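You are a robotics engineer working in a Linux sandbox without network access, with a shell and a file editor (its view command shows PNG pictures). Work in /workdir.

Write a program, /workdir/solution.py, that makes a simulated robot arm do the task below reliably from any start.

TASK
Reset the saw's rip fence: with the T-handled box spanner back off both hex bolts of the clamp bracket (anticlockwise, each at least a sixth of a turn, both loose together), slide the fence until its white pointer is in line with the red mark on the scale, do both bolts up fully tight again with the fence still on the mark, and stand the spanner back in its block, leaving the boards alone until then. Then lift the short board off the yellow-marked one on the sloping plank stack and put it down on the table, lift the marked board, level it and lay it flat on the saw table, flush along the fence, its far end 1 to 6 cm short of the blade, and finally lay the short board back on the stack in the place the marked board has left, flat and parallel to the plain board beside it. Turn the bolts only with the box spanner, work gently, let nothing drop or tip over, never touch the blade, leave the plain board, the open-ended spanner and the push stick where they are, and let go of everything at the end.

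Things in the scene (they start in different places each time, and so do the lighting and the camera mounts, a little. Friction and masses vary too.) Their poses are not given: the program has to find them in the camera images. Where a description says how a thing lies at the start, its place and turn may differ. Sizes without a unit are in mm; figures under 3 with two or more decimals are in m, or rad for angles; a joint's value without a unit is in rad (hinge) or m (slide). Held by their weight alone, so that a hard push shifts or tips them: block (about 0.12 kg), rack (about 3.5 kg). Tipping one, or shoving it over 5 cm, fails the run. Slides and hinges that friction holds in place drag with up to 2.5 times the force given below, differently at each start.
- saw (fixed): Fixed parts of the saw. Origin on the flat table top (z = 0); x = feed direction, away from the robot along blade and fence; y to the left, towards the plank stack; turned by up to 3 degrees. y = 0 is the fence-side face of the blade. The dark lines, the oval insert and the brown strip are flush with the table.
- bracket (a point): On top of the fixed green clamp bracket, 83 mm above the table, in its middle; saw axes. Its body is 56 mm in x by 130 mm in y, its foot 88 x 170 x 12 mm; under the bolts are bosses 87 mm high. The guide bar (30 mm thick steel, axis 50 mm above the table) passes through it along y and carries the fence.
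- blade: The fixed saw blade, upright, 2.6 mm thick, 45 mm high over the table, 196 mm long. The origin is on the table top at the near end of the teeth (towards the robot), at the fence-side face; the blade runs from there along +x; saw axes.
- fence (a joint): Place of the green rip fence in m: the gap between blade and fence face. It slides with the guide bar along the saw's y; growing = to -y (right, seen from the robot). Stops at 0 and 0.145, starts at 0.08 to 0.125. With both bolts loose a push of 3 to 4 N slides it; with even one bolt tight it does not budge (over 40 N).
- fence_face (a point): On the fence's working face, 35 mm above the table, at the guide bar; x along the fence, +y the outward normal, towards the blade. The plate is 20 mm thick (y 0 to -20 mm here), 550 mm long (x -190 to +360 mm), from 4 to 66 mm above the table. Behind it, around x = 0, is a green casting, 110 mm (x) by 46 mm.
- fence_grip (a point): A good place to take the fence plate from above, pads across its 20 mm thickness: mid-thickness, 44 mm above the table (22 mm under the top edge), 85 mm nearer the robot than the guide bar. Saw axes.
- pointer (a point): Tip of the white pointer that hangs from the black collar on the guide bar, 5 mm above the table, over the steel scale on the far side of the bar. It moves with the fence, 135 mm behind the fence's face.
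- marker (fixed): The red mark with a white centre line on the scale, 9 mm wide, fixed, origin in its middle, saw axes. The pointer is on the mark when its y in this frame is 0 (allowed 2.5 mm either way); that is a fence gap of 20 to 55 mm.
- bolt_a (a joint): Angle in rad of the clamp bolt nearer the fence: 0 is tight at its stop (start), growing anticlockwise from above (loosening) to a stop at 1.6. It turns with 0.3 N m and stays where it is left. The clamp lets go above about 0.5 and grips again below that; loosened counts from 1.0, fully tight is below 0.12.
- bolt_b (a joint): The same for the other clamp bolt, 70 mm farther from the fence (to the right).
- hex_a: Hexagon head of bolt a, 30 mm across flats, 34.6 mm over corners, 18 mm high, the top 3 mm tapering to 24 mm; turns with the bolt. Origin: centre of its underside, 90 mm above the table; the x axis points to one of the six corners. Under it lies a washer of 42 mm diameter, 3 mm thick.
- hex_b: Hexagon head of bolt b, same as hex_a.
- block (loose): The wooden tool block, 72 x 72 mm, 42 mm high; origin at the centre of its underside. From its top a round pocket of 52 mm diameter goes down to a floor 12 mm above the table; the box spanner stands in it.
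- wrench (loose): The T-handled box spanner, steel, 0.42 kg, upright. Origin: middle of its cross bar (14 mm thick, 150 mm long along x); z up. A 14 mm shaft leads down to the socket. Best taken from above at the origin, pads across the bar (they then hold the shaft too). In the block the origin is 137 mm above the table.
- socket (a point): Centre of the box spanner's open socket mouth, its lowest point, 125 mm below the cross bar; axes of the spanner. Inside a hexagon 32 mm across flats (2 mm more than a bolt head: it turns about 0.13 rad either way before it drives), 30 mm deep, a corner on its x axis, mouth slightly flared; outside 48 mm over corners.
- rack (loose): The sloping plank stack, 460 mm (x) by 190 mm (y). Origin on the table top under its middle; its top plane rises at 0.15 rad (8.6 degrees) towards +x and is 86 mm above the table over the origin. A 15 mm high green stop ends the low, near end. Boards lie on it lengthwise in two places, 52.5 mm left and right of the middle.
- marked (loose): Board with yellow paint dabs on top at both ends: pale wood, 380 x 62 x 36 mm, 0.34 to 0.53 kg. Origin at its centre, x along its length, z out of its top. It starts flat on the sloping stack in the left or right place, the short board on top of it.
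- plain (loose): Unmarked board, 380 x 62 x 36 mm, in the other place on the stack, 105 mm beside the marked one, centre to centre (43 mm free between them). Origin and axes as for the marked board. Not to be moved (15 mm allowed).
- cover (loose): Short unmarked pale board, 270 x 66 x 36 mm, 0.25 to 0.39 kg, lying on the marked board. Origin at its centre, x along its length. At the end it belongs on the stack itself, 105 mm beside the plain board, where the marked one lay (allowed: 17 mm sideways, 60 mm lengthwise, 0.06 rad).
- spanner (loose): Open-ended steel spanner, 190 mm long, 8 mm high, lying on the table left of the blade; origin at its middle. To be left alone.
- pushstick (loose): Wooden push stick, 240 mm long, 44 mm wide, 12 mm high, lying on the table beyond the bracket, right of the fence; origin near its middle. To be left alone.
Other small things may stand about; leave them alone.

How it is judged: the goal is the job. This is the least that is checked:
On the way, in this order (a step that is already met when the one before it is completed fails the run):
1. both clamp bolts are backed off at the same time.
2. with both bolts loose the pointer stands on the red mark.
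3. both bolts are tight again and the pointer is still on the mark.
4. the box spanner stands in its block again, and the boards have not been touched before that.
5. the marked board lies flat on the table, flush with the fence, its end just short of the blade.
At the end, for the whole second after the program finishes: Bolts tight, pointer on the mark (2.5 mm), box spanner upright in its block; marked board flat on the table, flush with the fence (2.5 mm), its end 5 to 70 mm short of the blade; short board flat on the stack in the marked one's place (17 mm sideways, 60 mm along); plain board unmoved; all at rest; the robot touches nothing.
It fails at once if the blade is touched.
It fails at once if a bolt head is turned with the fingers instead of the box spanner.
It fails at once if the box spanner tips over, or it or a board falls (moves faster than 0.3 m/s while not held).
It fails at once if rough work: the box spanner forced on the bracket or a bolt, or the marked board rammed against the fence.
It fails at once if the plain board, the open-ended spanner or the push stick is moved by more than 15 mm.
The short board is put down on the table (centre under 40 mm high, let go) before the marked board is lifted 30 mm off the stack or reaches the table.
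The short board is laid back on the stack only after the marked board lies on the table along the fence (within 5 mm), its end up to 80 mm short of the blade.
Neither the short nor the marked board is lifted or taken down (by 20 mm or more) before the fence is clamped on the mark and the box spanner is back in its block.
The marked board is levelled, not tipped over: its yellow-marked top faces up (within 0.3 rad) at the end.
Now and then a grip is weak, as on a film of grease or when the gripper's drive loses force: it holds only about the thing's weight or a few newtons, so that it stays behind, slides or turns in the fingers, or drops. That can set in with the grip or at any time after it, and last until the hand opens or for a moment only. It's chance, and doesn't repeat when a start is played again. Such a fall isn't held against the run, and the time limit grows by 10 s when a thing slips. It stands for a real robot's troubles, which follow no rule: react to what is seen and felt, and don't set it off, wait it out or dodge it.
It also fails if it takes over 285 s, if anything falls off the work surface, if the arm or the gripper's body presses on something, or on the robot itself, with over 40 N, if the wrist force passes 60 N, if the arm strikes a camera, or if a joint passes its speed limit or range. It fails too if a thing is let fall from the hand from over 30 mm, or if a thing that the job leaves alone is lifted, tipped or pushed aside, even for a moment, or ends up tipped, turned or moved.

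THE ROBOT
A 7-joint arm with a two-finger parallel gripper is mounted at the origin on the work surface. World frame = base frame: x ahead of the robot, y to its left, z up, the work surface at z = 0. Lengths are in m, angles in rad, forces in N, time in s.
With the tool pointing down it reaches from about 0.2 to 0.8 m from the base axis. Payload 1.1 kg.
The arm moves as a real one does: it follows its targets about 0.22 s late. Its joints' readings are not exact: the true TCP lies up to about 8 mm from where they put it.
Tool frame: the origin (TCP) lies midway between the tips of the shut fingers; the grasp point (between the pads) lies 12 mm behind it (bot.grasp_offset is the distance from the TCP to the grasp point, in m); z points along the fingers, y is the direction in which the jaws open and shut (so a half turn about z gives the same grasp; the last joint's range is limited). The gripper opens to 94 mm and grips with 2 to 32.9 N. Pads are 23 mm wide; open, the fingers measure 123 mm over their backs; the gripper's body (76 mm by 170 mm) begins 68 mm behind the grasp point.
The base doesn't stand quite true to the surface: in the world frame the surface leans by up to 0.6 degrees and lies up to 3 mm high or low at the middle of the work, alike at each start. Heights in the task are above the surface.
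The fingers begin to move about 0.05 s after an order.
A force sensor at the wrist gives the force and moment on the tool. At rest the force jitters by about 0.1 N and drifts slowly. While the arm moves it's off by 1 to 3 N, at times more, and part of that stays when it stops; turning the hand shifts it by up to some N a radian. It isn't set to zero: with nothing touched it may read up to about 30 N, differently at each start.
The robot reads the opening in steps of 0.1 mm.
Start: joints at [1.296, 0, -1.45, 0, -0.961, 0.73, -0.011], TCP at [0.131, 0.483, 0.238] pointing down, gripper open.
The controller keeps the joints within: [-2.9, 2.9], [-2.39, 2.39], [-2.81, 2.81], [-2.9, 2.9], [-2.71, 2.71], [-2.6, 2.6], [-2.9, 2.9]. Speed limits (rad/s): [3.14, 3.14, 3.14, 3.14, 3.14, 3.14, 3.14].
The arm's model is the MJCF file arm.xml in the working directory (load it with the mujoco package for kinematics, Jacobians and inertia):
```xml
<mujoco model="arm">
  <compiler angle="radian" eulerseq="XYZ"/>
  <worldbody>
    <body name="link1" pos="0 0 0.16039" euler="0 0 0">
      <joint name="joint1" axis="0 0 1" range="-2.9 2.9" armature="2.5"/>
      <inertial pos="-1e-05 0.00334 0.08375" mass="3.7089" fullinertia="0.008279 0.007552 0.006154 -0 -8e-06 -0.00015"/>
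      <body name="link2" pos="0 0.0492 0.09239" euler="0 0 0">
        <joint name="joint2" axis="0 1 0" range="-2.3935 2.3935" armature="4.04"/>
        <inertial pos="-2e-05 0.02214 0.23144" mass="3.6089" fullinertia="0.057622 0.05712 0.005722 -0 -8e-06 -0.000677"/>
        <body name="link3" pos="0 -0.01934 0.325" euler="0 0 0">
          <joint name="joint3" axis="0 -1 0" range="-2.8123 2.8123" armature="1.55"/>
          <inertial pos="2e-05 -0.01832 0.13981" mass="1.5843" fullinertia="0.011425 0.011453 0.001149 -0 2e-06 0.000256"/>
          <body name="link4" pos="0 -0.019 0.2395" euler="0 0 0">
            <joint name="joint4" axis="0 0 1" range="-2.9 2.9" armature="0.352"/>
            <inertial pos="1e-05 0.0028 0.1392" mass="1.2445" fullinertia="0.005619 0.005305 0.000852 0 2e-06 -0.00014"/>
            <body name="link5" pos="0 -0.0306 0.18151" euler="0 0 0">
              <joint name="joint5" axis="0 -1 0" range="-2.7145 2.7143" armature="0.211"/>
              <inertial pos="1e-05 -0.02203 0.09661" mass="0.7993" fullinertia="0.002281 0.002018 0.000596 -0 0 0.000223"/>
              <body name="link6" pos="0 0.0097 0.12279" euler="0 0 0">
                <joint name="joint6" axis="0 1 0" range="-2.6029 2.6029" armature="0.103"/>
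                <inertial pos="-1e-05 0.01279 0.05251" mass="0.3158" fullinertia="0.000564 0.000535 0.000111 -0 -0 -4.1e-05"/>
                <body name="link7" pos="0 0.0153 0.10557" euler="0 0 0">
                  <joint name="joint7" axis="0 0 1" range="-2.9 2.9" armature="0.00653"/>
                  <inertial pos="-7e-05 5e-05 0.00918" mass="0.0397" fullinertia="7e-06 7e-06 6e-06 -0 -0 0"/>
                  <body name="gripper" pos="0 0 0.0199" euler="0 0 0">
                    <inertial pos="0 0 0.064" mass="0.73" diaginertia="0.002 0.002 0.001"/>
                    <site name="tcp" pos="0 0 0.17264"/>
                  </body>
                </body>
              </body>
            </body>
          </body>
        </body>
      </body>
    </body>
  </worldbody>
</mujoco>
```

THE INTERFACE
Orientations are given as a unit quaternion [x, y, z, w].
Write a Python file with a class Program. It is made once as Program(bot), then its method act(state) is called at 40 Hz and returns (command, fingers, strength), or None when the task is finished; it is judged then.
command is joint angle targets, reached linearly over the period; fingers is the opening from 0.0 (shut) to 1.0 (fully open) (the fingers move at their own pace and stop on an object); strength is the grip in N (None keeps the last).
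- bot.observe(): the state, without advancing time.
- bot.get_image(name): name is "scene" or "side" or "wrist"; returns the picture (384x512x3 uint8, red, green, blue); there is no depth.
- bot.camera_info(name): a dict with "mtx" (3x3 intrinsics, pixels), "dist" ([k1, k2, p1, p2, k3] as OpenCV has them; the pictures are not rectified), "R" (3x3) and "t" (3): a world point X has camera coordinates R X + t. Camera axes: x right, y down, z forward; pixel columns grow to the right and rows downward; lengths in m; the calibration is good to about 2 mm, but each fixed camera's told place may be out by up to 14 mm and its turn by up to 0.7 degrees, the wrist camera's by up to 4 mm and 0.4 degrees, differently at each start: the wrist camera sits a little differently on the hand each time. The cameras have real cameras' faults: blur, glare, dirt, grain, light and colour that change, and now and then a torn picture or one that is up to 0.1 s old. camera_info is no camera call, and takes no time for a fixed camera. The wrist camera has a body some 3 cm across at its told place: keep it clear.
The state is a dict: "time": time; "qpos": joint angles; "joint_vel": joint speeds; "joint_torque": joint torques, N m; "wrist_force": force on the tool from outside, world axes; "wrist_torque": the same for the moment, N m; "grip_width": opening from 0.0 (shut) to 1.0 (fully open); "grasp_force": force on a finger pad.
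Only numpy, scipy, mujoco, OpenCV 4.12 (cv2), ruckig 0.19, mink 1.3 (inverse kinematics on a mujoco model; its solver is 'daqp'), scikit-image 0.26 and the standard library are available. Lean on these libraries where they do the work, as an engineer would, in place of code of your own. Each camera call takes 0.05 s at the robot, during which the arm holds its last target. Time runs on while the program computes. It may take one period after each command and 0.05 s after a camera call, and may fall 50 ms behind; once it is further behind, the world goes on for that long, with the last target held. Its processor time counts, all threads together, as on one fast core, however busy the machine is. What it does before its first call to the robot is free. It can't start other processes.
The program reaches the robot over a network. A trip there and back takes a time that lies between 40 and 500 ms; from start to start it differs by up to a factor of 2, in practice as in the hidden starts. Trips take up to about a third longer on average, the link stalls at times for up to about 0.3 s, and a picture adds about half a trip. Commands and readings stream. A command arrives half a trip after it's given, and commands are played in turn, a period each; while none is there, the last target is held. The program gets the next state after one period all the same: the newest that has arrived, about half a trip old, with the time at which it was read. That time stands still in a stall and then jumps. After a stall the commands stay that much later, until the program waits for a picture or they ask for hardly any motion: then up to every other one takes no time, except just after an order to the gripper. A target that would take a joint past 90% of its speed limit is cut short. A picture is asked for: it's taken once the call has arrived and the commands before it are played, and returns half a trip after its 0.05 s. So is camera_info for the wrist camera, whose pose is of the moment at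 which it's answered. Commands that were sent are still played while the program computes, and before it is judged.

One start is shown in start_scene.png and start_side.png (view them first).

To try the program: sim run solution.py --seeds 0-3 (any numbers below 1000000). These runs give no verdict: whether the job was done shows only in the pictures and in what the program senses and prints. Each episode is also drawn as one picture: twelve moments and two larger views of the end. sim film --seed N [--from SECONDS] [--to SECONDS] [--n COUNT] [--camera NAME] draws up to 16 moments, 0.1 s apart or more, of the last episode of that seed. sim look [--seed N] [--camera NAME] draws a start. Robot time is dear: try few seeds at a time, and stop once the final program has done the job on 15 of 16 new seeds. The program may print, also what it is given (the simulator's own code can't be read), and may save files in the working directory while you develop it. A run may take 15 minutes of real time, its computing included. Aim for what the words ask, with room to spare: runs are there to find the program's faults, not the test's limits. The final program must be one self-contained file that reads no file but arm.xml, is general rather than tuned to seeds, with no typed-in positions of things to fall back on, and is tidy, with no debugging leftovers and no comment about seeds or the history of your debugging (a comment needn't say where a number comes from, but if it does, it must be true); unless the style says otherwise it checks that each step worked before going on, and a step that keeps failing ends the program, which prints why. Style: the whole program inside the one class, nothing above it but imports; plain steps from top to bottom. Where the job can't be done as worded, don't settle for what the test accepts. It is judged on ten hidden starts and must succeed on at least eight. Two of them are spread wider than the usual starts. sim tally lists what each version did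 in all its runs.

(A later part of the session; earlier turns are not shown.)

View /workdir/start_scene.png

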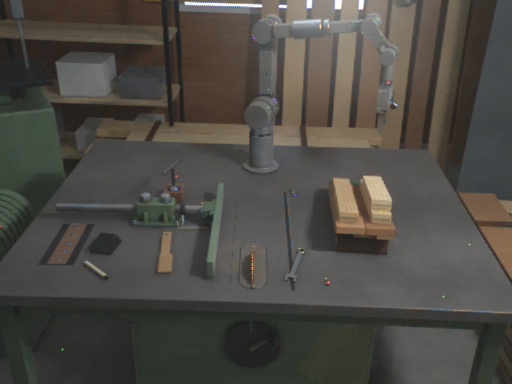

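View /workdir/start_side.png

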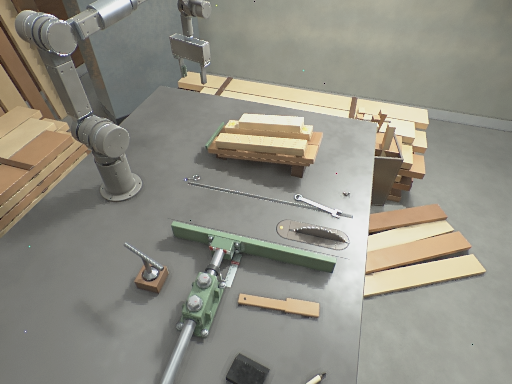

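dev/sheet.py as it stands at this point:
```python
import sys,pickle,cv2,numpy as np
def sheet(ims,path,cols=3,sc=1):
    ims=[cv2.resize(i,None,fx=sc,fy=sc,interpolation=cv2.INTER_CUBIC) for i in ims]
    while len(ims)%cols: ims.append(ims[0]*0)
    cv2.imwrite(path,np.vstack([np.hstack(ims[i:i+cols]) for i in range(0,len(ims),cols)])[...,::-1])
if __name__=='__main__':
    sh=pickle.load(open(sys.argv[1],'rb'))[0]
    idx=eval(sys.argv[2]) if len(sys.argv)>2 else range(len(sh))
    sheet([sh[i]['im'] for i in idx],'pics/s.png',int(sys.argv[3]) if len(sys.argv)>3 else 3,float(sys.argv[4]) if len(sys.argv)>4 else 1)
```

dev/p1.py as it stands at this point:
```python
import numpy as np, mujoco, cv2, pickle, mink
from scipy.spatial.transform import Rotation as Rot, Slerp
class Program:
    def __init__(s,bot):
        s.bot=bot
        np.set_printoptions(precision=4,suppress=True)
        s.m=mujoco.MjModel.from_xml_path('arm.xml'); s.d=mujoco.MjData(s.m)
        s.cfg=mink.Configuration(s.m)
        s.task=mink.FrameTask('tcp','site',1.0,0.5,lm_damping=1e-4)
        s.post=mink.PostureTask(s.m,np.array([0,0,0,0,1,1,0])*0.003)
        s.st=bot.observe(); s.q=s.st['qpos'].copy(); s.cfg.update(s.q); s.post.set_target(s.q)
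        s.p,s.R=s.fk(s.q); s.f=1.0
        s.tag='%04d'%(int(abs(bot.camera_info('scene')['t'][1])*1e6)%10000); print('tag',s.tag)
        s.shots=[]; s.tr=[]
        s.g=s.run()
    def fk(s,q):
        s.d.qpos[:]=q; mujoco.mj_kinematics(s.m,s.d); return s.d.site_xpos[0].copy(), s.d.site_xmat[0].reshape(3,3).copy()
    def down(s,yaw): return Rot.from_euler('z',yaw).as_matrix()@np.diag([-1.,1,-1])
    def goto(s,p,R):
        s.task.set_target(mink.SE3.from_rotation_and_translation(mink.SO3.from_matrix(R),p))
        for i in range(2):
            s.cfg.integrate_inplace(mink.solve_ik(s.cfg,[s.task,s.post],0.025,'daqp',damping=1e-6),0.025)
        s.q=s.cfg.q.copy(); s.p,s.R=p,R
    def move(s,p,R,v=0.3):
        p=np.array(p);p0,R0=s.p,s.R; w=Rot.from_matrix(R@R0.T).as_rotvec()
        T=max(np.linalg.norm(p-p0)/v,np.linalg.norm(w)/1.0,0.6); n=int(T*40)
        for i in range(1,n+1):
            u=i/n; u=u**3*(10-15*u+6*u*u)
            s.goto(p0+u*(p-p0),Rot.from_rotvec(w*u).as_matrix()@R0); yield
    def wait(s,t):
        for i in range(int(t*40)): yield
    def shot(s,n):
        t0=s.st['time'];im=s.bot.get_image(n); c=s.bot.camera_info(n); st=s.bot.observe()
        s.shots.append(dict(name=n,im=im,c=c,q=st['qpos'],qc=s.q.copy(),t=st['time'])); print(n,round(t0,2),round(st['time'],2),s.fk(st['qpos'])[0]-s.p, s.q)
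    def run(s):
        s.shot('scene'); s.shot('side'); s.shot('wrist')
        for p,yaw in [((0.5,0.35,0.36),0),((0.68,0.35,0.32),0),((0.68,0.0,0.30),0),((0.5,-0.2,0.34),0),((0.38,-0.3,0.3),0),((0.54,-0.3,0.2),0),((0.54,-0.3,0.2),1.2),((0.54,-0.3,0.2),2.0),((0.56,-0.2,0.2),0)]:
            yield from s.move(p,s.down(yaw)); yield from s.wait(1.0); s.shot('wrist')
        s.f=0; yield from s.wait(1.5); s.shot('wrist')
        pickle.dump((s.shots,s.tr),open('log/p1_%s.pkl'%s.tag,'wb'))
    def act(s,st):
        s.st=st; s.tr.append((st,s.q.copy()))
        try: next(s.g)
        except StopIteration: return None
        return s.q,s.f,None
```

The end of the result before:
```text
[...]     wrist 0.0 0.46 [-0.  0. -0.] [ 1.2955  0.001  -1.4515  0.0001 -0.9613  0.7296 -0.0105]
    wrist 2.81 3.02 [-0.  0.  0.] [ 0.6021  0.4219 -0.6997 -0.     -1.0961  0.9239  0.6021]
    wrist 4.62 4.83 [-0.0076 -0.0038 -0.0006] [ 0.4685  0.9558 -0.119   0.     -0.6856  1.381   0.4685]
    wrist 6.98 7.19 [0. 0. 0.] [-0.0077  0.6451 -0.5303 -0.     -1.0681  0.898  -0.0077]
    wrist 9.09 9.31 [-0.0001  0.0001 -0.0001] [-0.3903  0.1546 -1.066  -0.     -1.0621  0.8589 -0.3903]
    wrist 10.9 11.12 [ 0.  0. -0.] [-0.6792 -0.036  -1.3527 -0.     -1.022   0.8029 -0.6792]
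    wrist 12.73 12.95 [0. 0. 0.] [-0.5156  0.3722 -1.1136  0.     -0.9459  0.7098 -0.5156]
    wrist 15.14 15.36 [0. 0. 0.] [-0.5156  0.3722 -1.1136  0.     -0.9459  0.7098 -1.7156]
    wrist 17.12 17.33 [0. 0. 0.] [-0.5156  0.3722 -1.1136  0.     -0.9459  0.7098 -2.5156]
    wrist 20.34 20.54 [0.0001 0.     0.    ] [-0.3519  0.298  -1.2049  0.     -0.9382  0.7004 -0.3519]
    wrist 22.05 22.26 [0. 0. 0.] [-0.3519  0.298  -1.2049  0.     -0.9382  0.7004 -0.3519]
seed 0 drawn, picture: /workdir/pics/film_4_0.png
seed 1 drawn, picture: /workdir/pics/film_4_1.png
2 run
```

```bash
cd /workdir; python dev/sheet.py log/p1_5394.pkl "range(3,12)"; cp pics/s.png pics/s0.png;  python dev/sheet.py log/p1_1079.pkl "range(4,13)"
```

View /workdir/pics/s0.png

View /workdir/pics/s.png

View /workdir/pics/film_4_0.png

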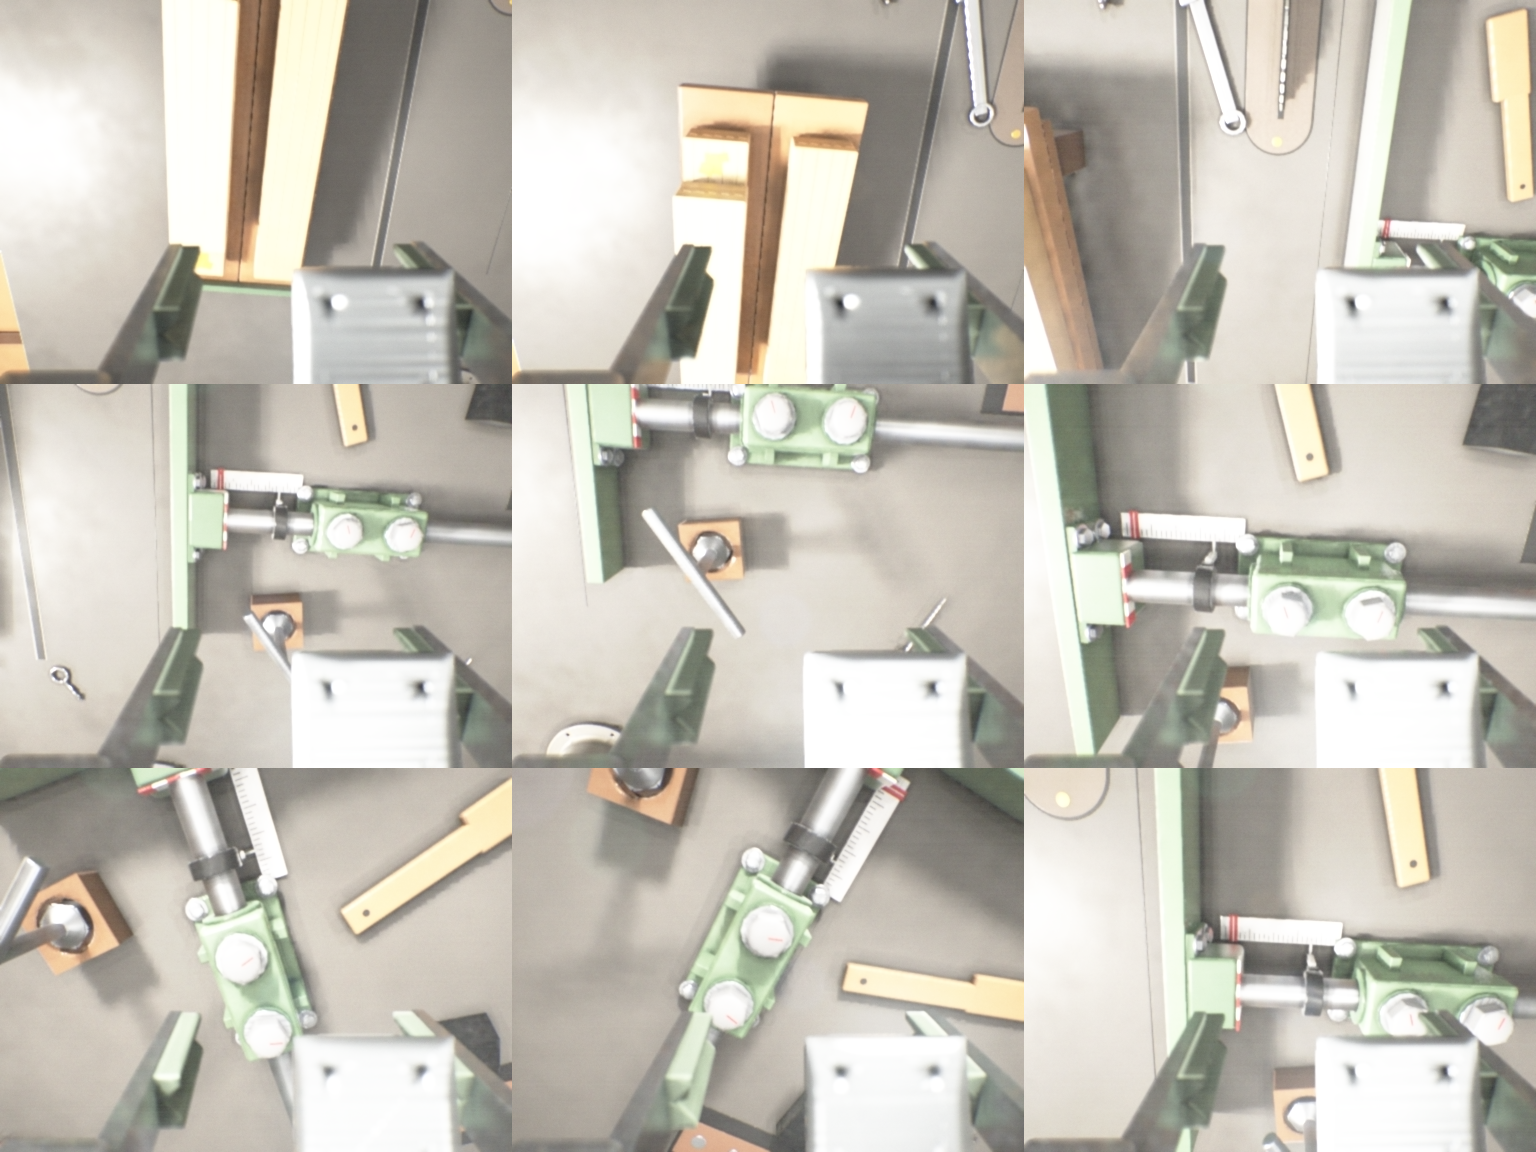

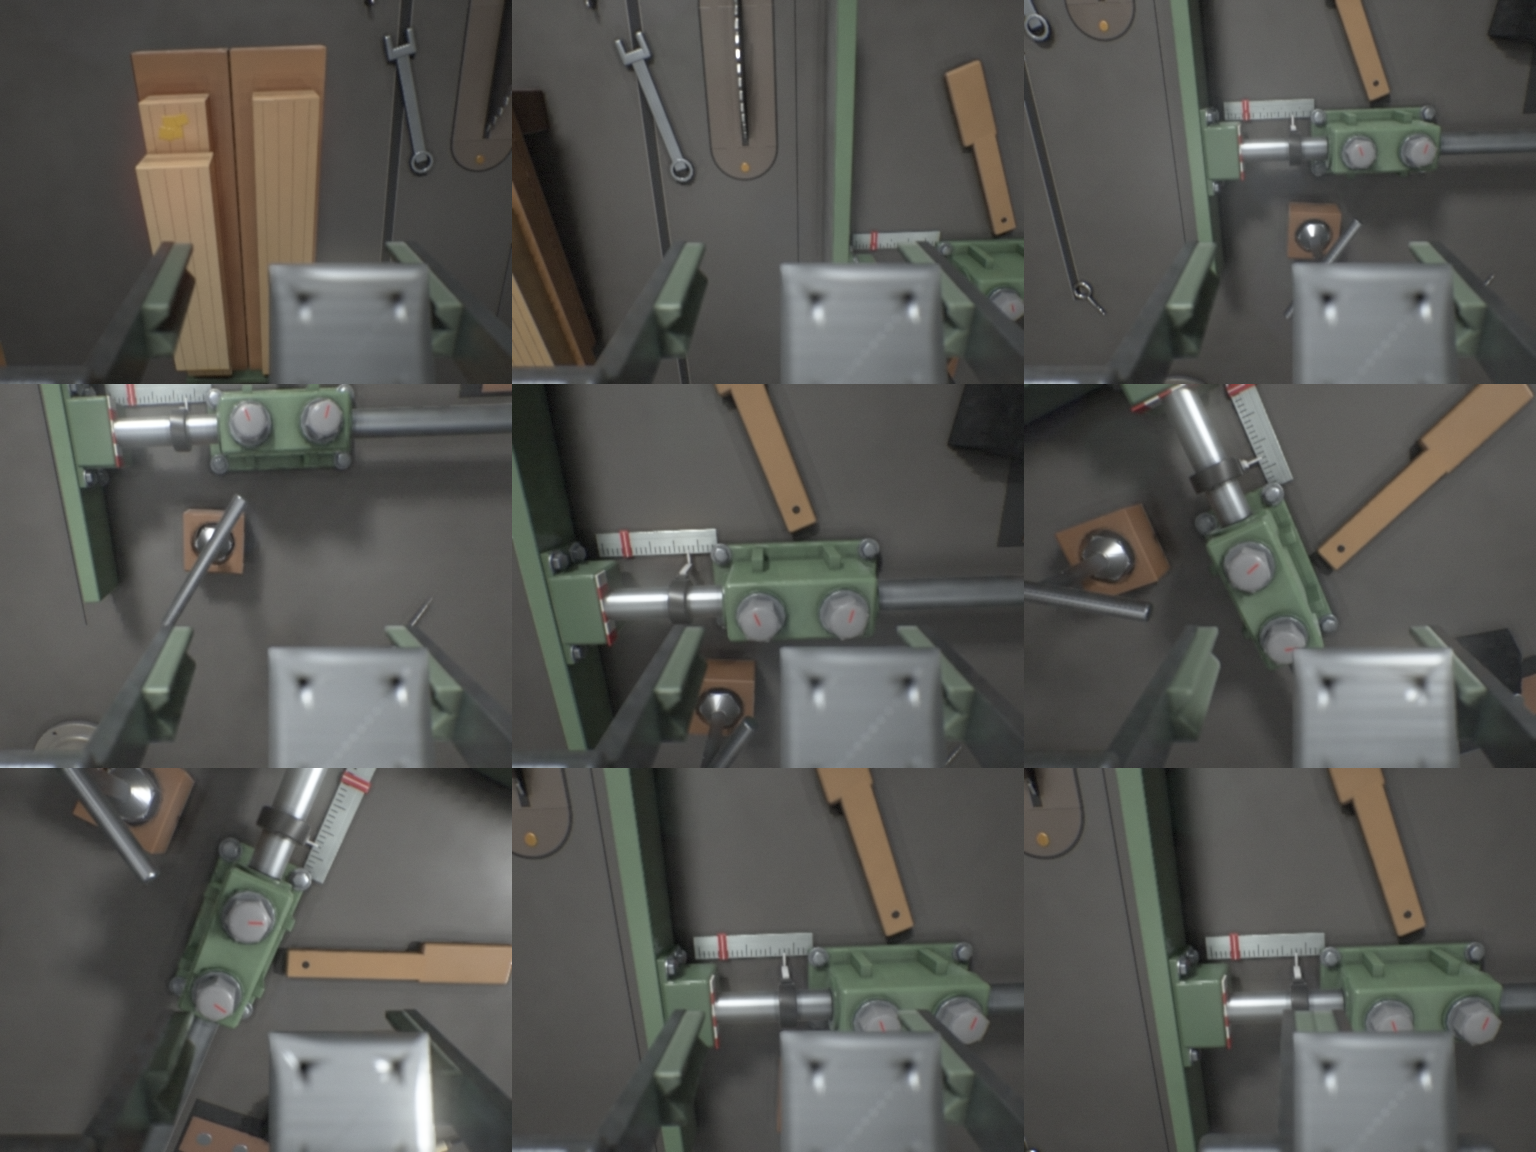

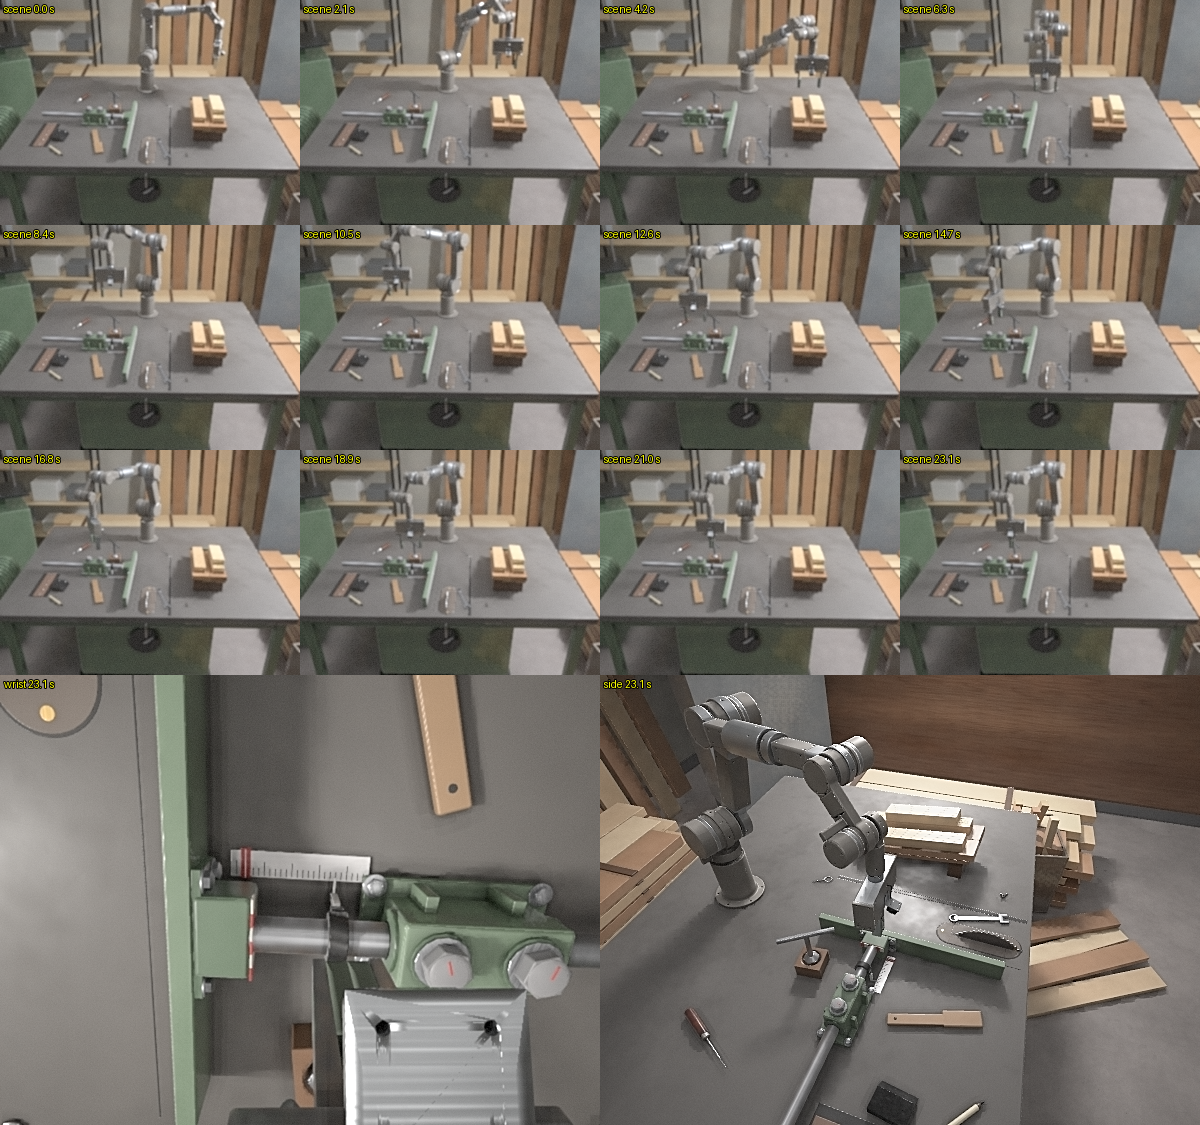

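```bash
cd /workdir; for s in 2 3 4 5 6 7 8 9 10 11 12 13; do sim look --seed $s --camera side; done | awk '{print $2}' > /tmp/l; python - <<'E'
import cv2,sys
sys.path.insert(0,'dev')
from sheet import *
sheet([cv2.imread(l.strip())[...,::-1] for l in open('/tmp/l')],'pics/s0.png',3)
sh=pickle.load(open('log/p1_1079.pkl','rb'))[0]; sh0=pickle.load(open('log/p1_5394.pkl','rb'))[0]
sheet([sh[8]['im'][110:280,20:390],sh0[8]['im'][110:280,40:410],sh[7]['im'][90:260,40:410],sh0[7]['im'][100:270,40:410]],'pics/s.png',2,2.6)
E
```

View /workdir/pics/s0.png

View /workdir/pics/s.png

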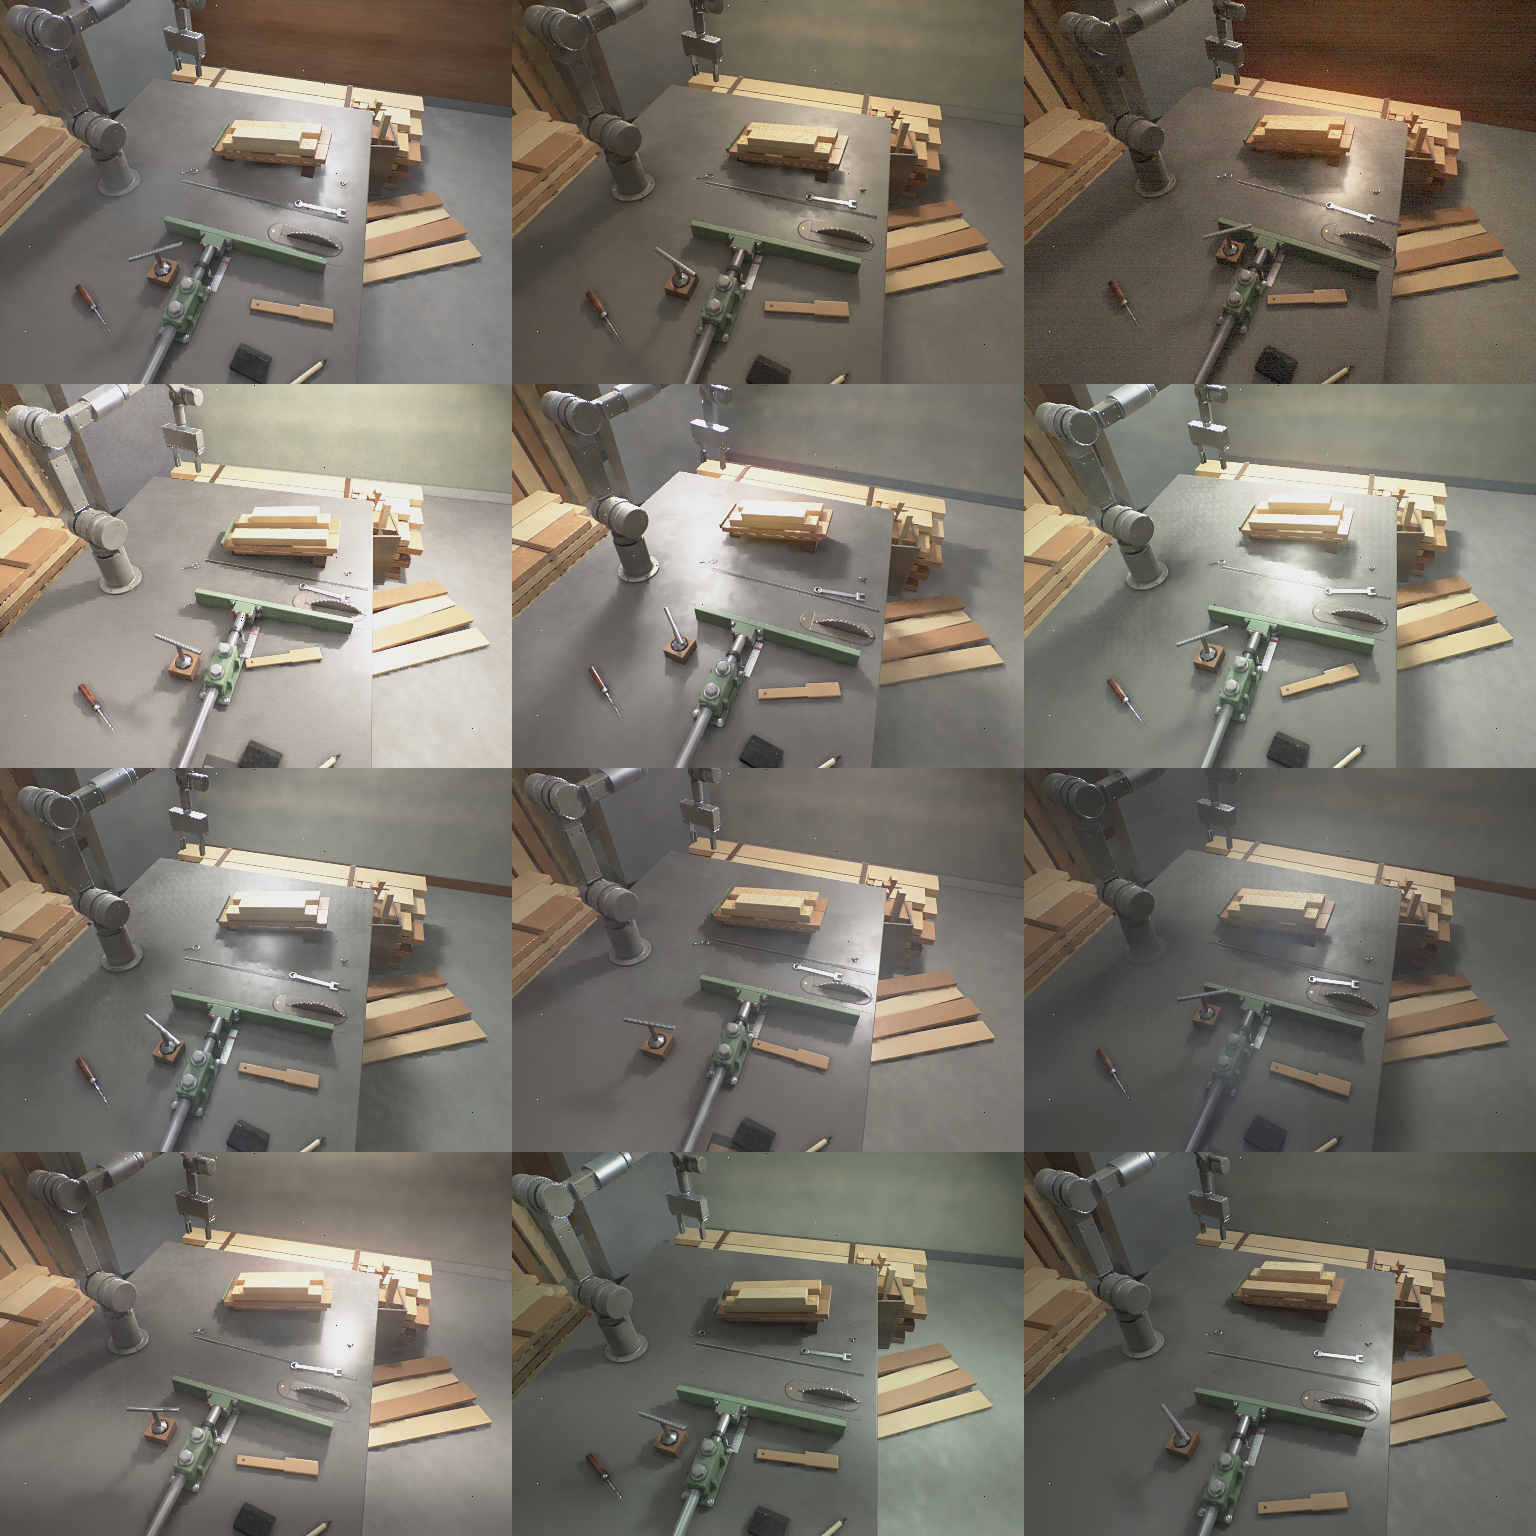

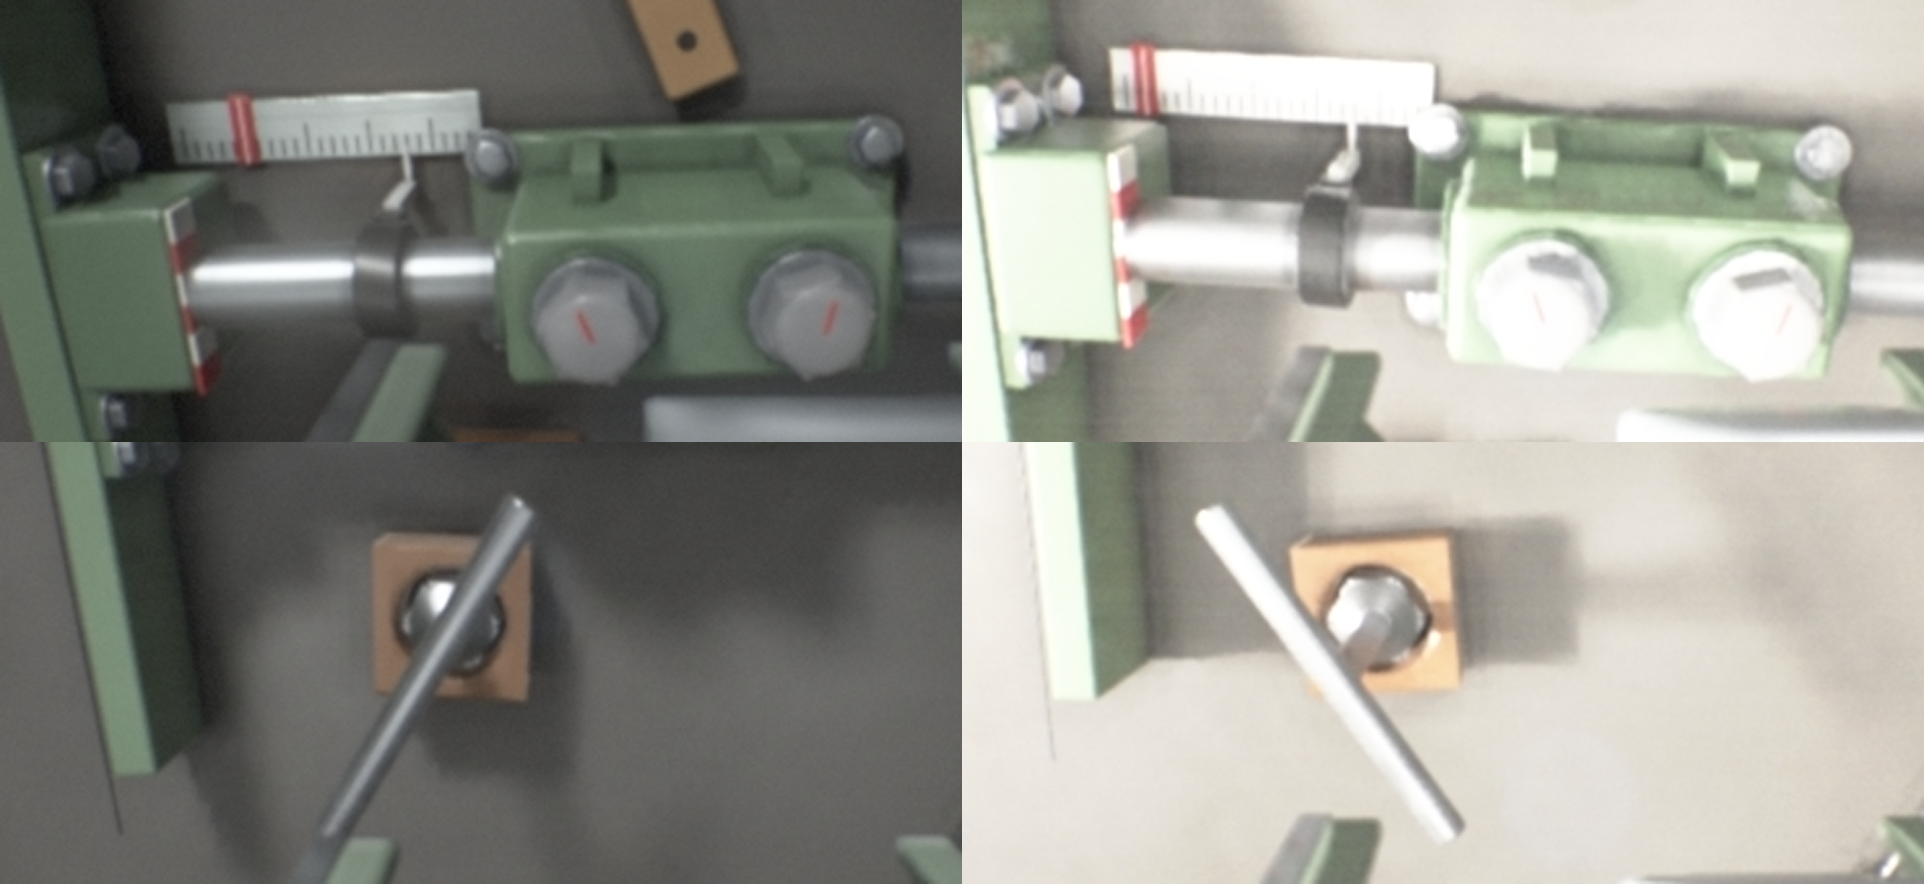

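```bash
cd /workdir; python - <<'E'
s=open('dev/p1.py').read()
a=s.index("        s.shot('scene'); s.shot('side')"); b=s.index("        pickle.dump")
s=s[:a]+'''        s.shot('scene'); s.shot('side')
        for az in (0.7,0.05,-0.55):
            R=Rot.from_euler('z',az).as_matrix()
            yield from s.move(R@[0.44,0,0.52],R@Rot.from_euler('y',-0.3).as_matrix()@s.down(0),0.25); yield from s.wait(0.8); s.shot('wrist')
        for p,yaw in [((0.57,-0.3,0.25),1.0),((0.57,-0.3,0.25),-0.6),((0.57,-0.3,0.25),-2.2)]:
            yield from s.move(p,s.down(yaw)); yield from s.wait(0.8); s.shot('wrist')
'''+s[b:].replace('p1_','p2_')
open('dev/p2.py','w').write(s)
E
sim run dev/p2.py --seeds 2-7 | grep -v "^    s"; python - <<'E'
import sys,glob
sys.path.insert(0,'dev')
from sheet import *
ims=[]
for f in sorted(glob.glob('log/p2_*')):
    ims+=[s['im'] for s in pickle.load(open(f,'rb'))[0][2:]]
sheet(ims,'pics/s.png',6,0.65)
E
```

View /workdir/pics/s.png

```text
seed 2: ran (16.0 s)
  peaks (forces smoothed over 0.04 s; joint_speed as a share of its limit): {'wrist_N': 0.81, 'joint_speed': 0.57}
  printed:
    tag 5750
    wrist 2.64 2.83 [-0. -0. -0.] [ 0.6834 -0.2384 -1.0802  0.0054 -1.0973  0.9025 -0.0136]
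    wrist 4.73 4.92 [-0.0001  0.0001 -0.    ] [ 0.0334 -0.2384 -1.0802  0.0054 -1.0973  0.9025 -0.0136]
    wrist 6.75 6.94 [0.0001 0.     0.    ] [-0.5666 -0.2384 -1.0802  0.0054 -1.0973  0.9025 -0.0136]
    wrist 9.29 9.48 [0.     0.0001 0.0001] [-0.4926  0.4668 -0.8842 -0.     -1.0036  0.787  -1.4926]
    wrist 11.88 12.07 [ 0.  0. -0.] [-0.4926  0.4668 -0.8842 -0.     -1.0036  0.787   0.1074]
    wrist 14.47 14.68 [0. 0. 0.] [-0.4926  0.4668 -0.8842 -0.     -1.0036  0.787   1.7074]
seed 3: ran (15.75 s)
  peaks (forces smoothed over 0.04 s; joint_speed as a share of its limit): {'wrist_N': 0.86, 'joint_speed': 0.57}
  printed:
    tag 3660
    wrist 2.61 2.77 [-0. -0. -0.] [ 0.6834 -0.2384 -1.0802  0.0054 -1.0973  0.9025 -0.0136]
    wrist 4.66 4.83 [-0.0001  0.0001 -0.    ] [ 0.0334 -0.2384 -1.0802  0.0054 -1.0973  0.9025 -0.0136]
    wrist 6.64 6.81 [0.0001 0.     0.    ] [-0.5666 -0.2384 -1.0802  0.0054 -1.0973  0.9025 -0.0136]
    wrist 9.16 9.32 [0.     0.0001 0.0001] [-0.4926  0.4668 -0.8842 -0.     -1.0036  0.787  -1.4926]
    wrist 11.71 11.87 [ 0.  0. -0.] [-0.4926  0.4668 -0.8842 -0.     -1.0036  0.787   0.1074]
    wrist 14.27 14.43 [0. 0. 0.] [-0.4926  0.4668 -0.8842 -0.     -1.0036  0.787   1.7074]
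seed 4: ran (15.75 s)
  peaks (forces smoothed over 0.04 s; joint_speed as a share of its limit): {'wrist_N': 0.81, 'joint_speed': 0.57}
  printed:
    tag 6223
    wrist 2.61 2.77 [-0. -0. -0.] [ 0.6834 -0.2384 -1.0802  0.0054 -1.0973  0.9025 -0.0136]
    wrist 4.67 4.83 [-0.0001  0.0001 -0.    ] [ 0.0334 -0.2384 -1.0802  0.0054 -1.0973  0.9025 -0.0136]
    wrist 6.65 6.81 [0.0001 0.     0.    ] [-0.5666 -0.2384 -1.0802  0.0054 -1.0973  0.9025 -0.0136]
    wrist 9.16 9.32 [0.     0.0001 0.0001] [-0.4926  0.4668 -0.8842 -0.     -1.0036  0.787  -1.4926]
    wrist 11.72 11.88 [0. 0. 0.] [-0.4926  0.4668 -0.8842 -0.     -1.0036  0.787   0.1074]
    wrist 14.28 14.43 [ 0.  0. -0.] [-0.4926  0.4668 -0.8842 -0.     -1.0036  0.787   1.7074]
seed 5: ran (15.73 s)
  peaks (forces smoothed over 0.04 s; joint_speed as a share of its limit): {'wrist_N': 0.9, 'joint_speed': 0.57}
  printed:
    tag 8466
    wrist 2.61 2.77 [-0. -0. -0.] [ 0.6834 -0.2384 -1.0802  0.0054 -1.0973  0.9025 -0.0136]
    wrist 4.67 4.84 [-0.0001  0.0001 -0.    ] [ 0.0334 -0.2384 -1.0802  0.0054 -1.0973  0.9025 -0.0136]
    wrist 6.67 6.83 [ 0.      0.0001 -0.    ] [-0.5666 -0.2384 -1.0802  0.0054 -1.0973  0.9025 -0.0136]
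    wrist 9.18 9.33 [0.0001 0.0001 0.0001] [-0.4926  0.4668 -0.8842 -0.     -1.0036  0.787  -1.4926]
    wrist 11.73 11.89 [0. 0. 0.] [-0.4926  0.4668 -0.8842 -0.     -1.0036  0.787   0.1074]
    wrist 14.27 14.42 [0. 0. 0.] [-0.4926  0.4668 -0.8842 -0.     -1.0036  0.787   1.7074]
seed 6: ran (16.13 s)
  peaks (forces smoothed over 0.04 s; joint_speed as a share of its limit): {'wrist_N': 1.23, 'joint_speed': 0.57}
  printed:
    tag 9821
    wrist 2.65 2.88 [-0.     -0.     -0.0001] [ 0.6834 -0.2384 -1.0802  0.0054 -1.0973  0.9025 -0.0136]
    wrist 4.78 4.99 [-0.0001  0.0001 -0.    ] [ 0.0334 -0.2384 -1.0802  0.0054 -1.0973  0.9025 -0.0136]
    wrist 6.82 7.02 [0.0001 0.     0.    ] [-0.5666 -0.2384 -1.0802  0.0054 -1.0973  0.9025 -0.0136]
    wrist 9.38 9.58 [0.     0.0001 0.0001] [-0.4926  0.4668 -0.8842 -0.     -1.0036  0.787  -1.4926]
    wrist 11.98 12.19 [ 0.  0. -0.] [-0.4926  0.4668 -0.8842 -0.     -1.0036  0.787   0.1074]
    wrist 14.59 14.81 [0. 0. 0.] [-0.4926  0.4668 -0.8842 -0.     -1.0036  0.787   1.7074]
seed 7: ran (15.99 s)
  peaks (forces smoothed over 0.04 s; joint_speed as a share of its limit): {'wrist_N': 0.81, 'joint_speed': 0.57}
  printed:
    tag 7666
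    wrist 2.62 2.81 [-0. -0. -0.] [ 0.6834 -0.2384 -1.0802  0.0054 -1.0973  0.9025 -0.0136]
    wrist 4.71 4.89 [-0.0001  0.0001 -0.    ] [ 0.0334 -0.2384 -1.0802  0.0054 -1.0973  0.9025 -0.0136]
    wrist 6.72 6.9 [0.0001 0.     0.    ] [-0.5666 -0.2384 -1.0802  0.0054 -1.0973  0.9025 -0.0136]
    wrist 9.25 9.43 [0.     0.0001 0.0001] [-0.4926  0.4668 -0.8842 -0.     -1.0036  0.787  -1.4926]
    wrist 11.83 12.09 [ 0.  0. -0.] [-0.4926  0.4668 -0.8842 -0.     -1.0036  0.787   0.1074]
    wrist 14.49 14.67 [0. 0. 0.] [-0.4926  0.4668 -0.8842 -0.     -1.0036  0.787   1.7074]
seed 2 drawn, picture: /workdir/pics/film_10_2.png
seed 3 drawn, picture: /workdir/pics/film_10_3.png
seed 4 drawn, picture: /workdir/pics/film_10_4.png
seed 5 drawn, picture: /workdir/pics/film_10_5.png
seed 6 drawn, picture: /workdir/pics/film_10_6.png
seed 7 drawn, picture: /workdir/pics/film_10_7.png
6 run
```

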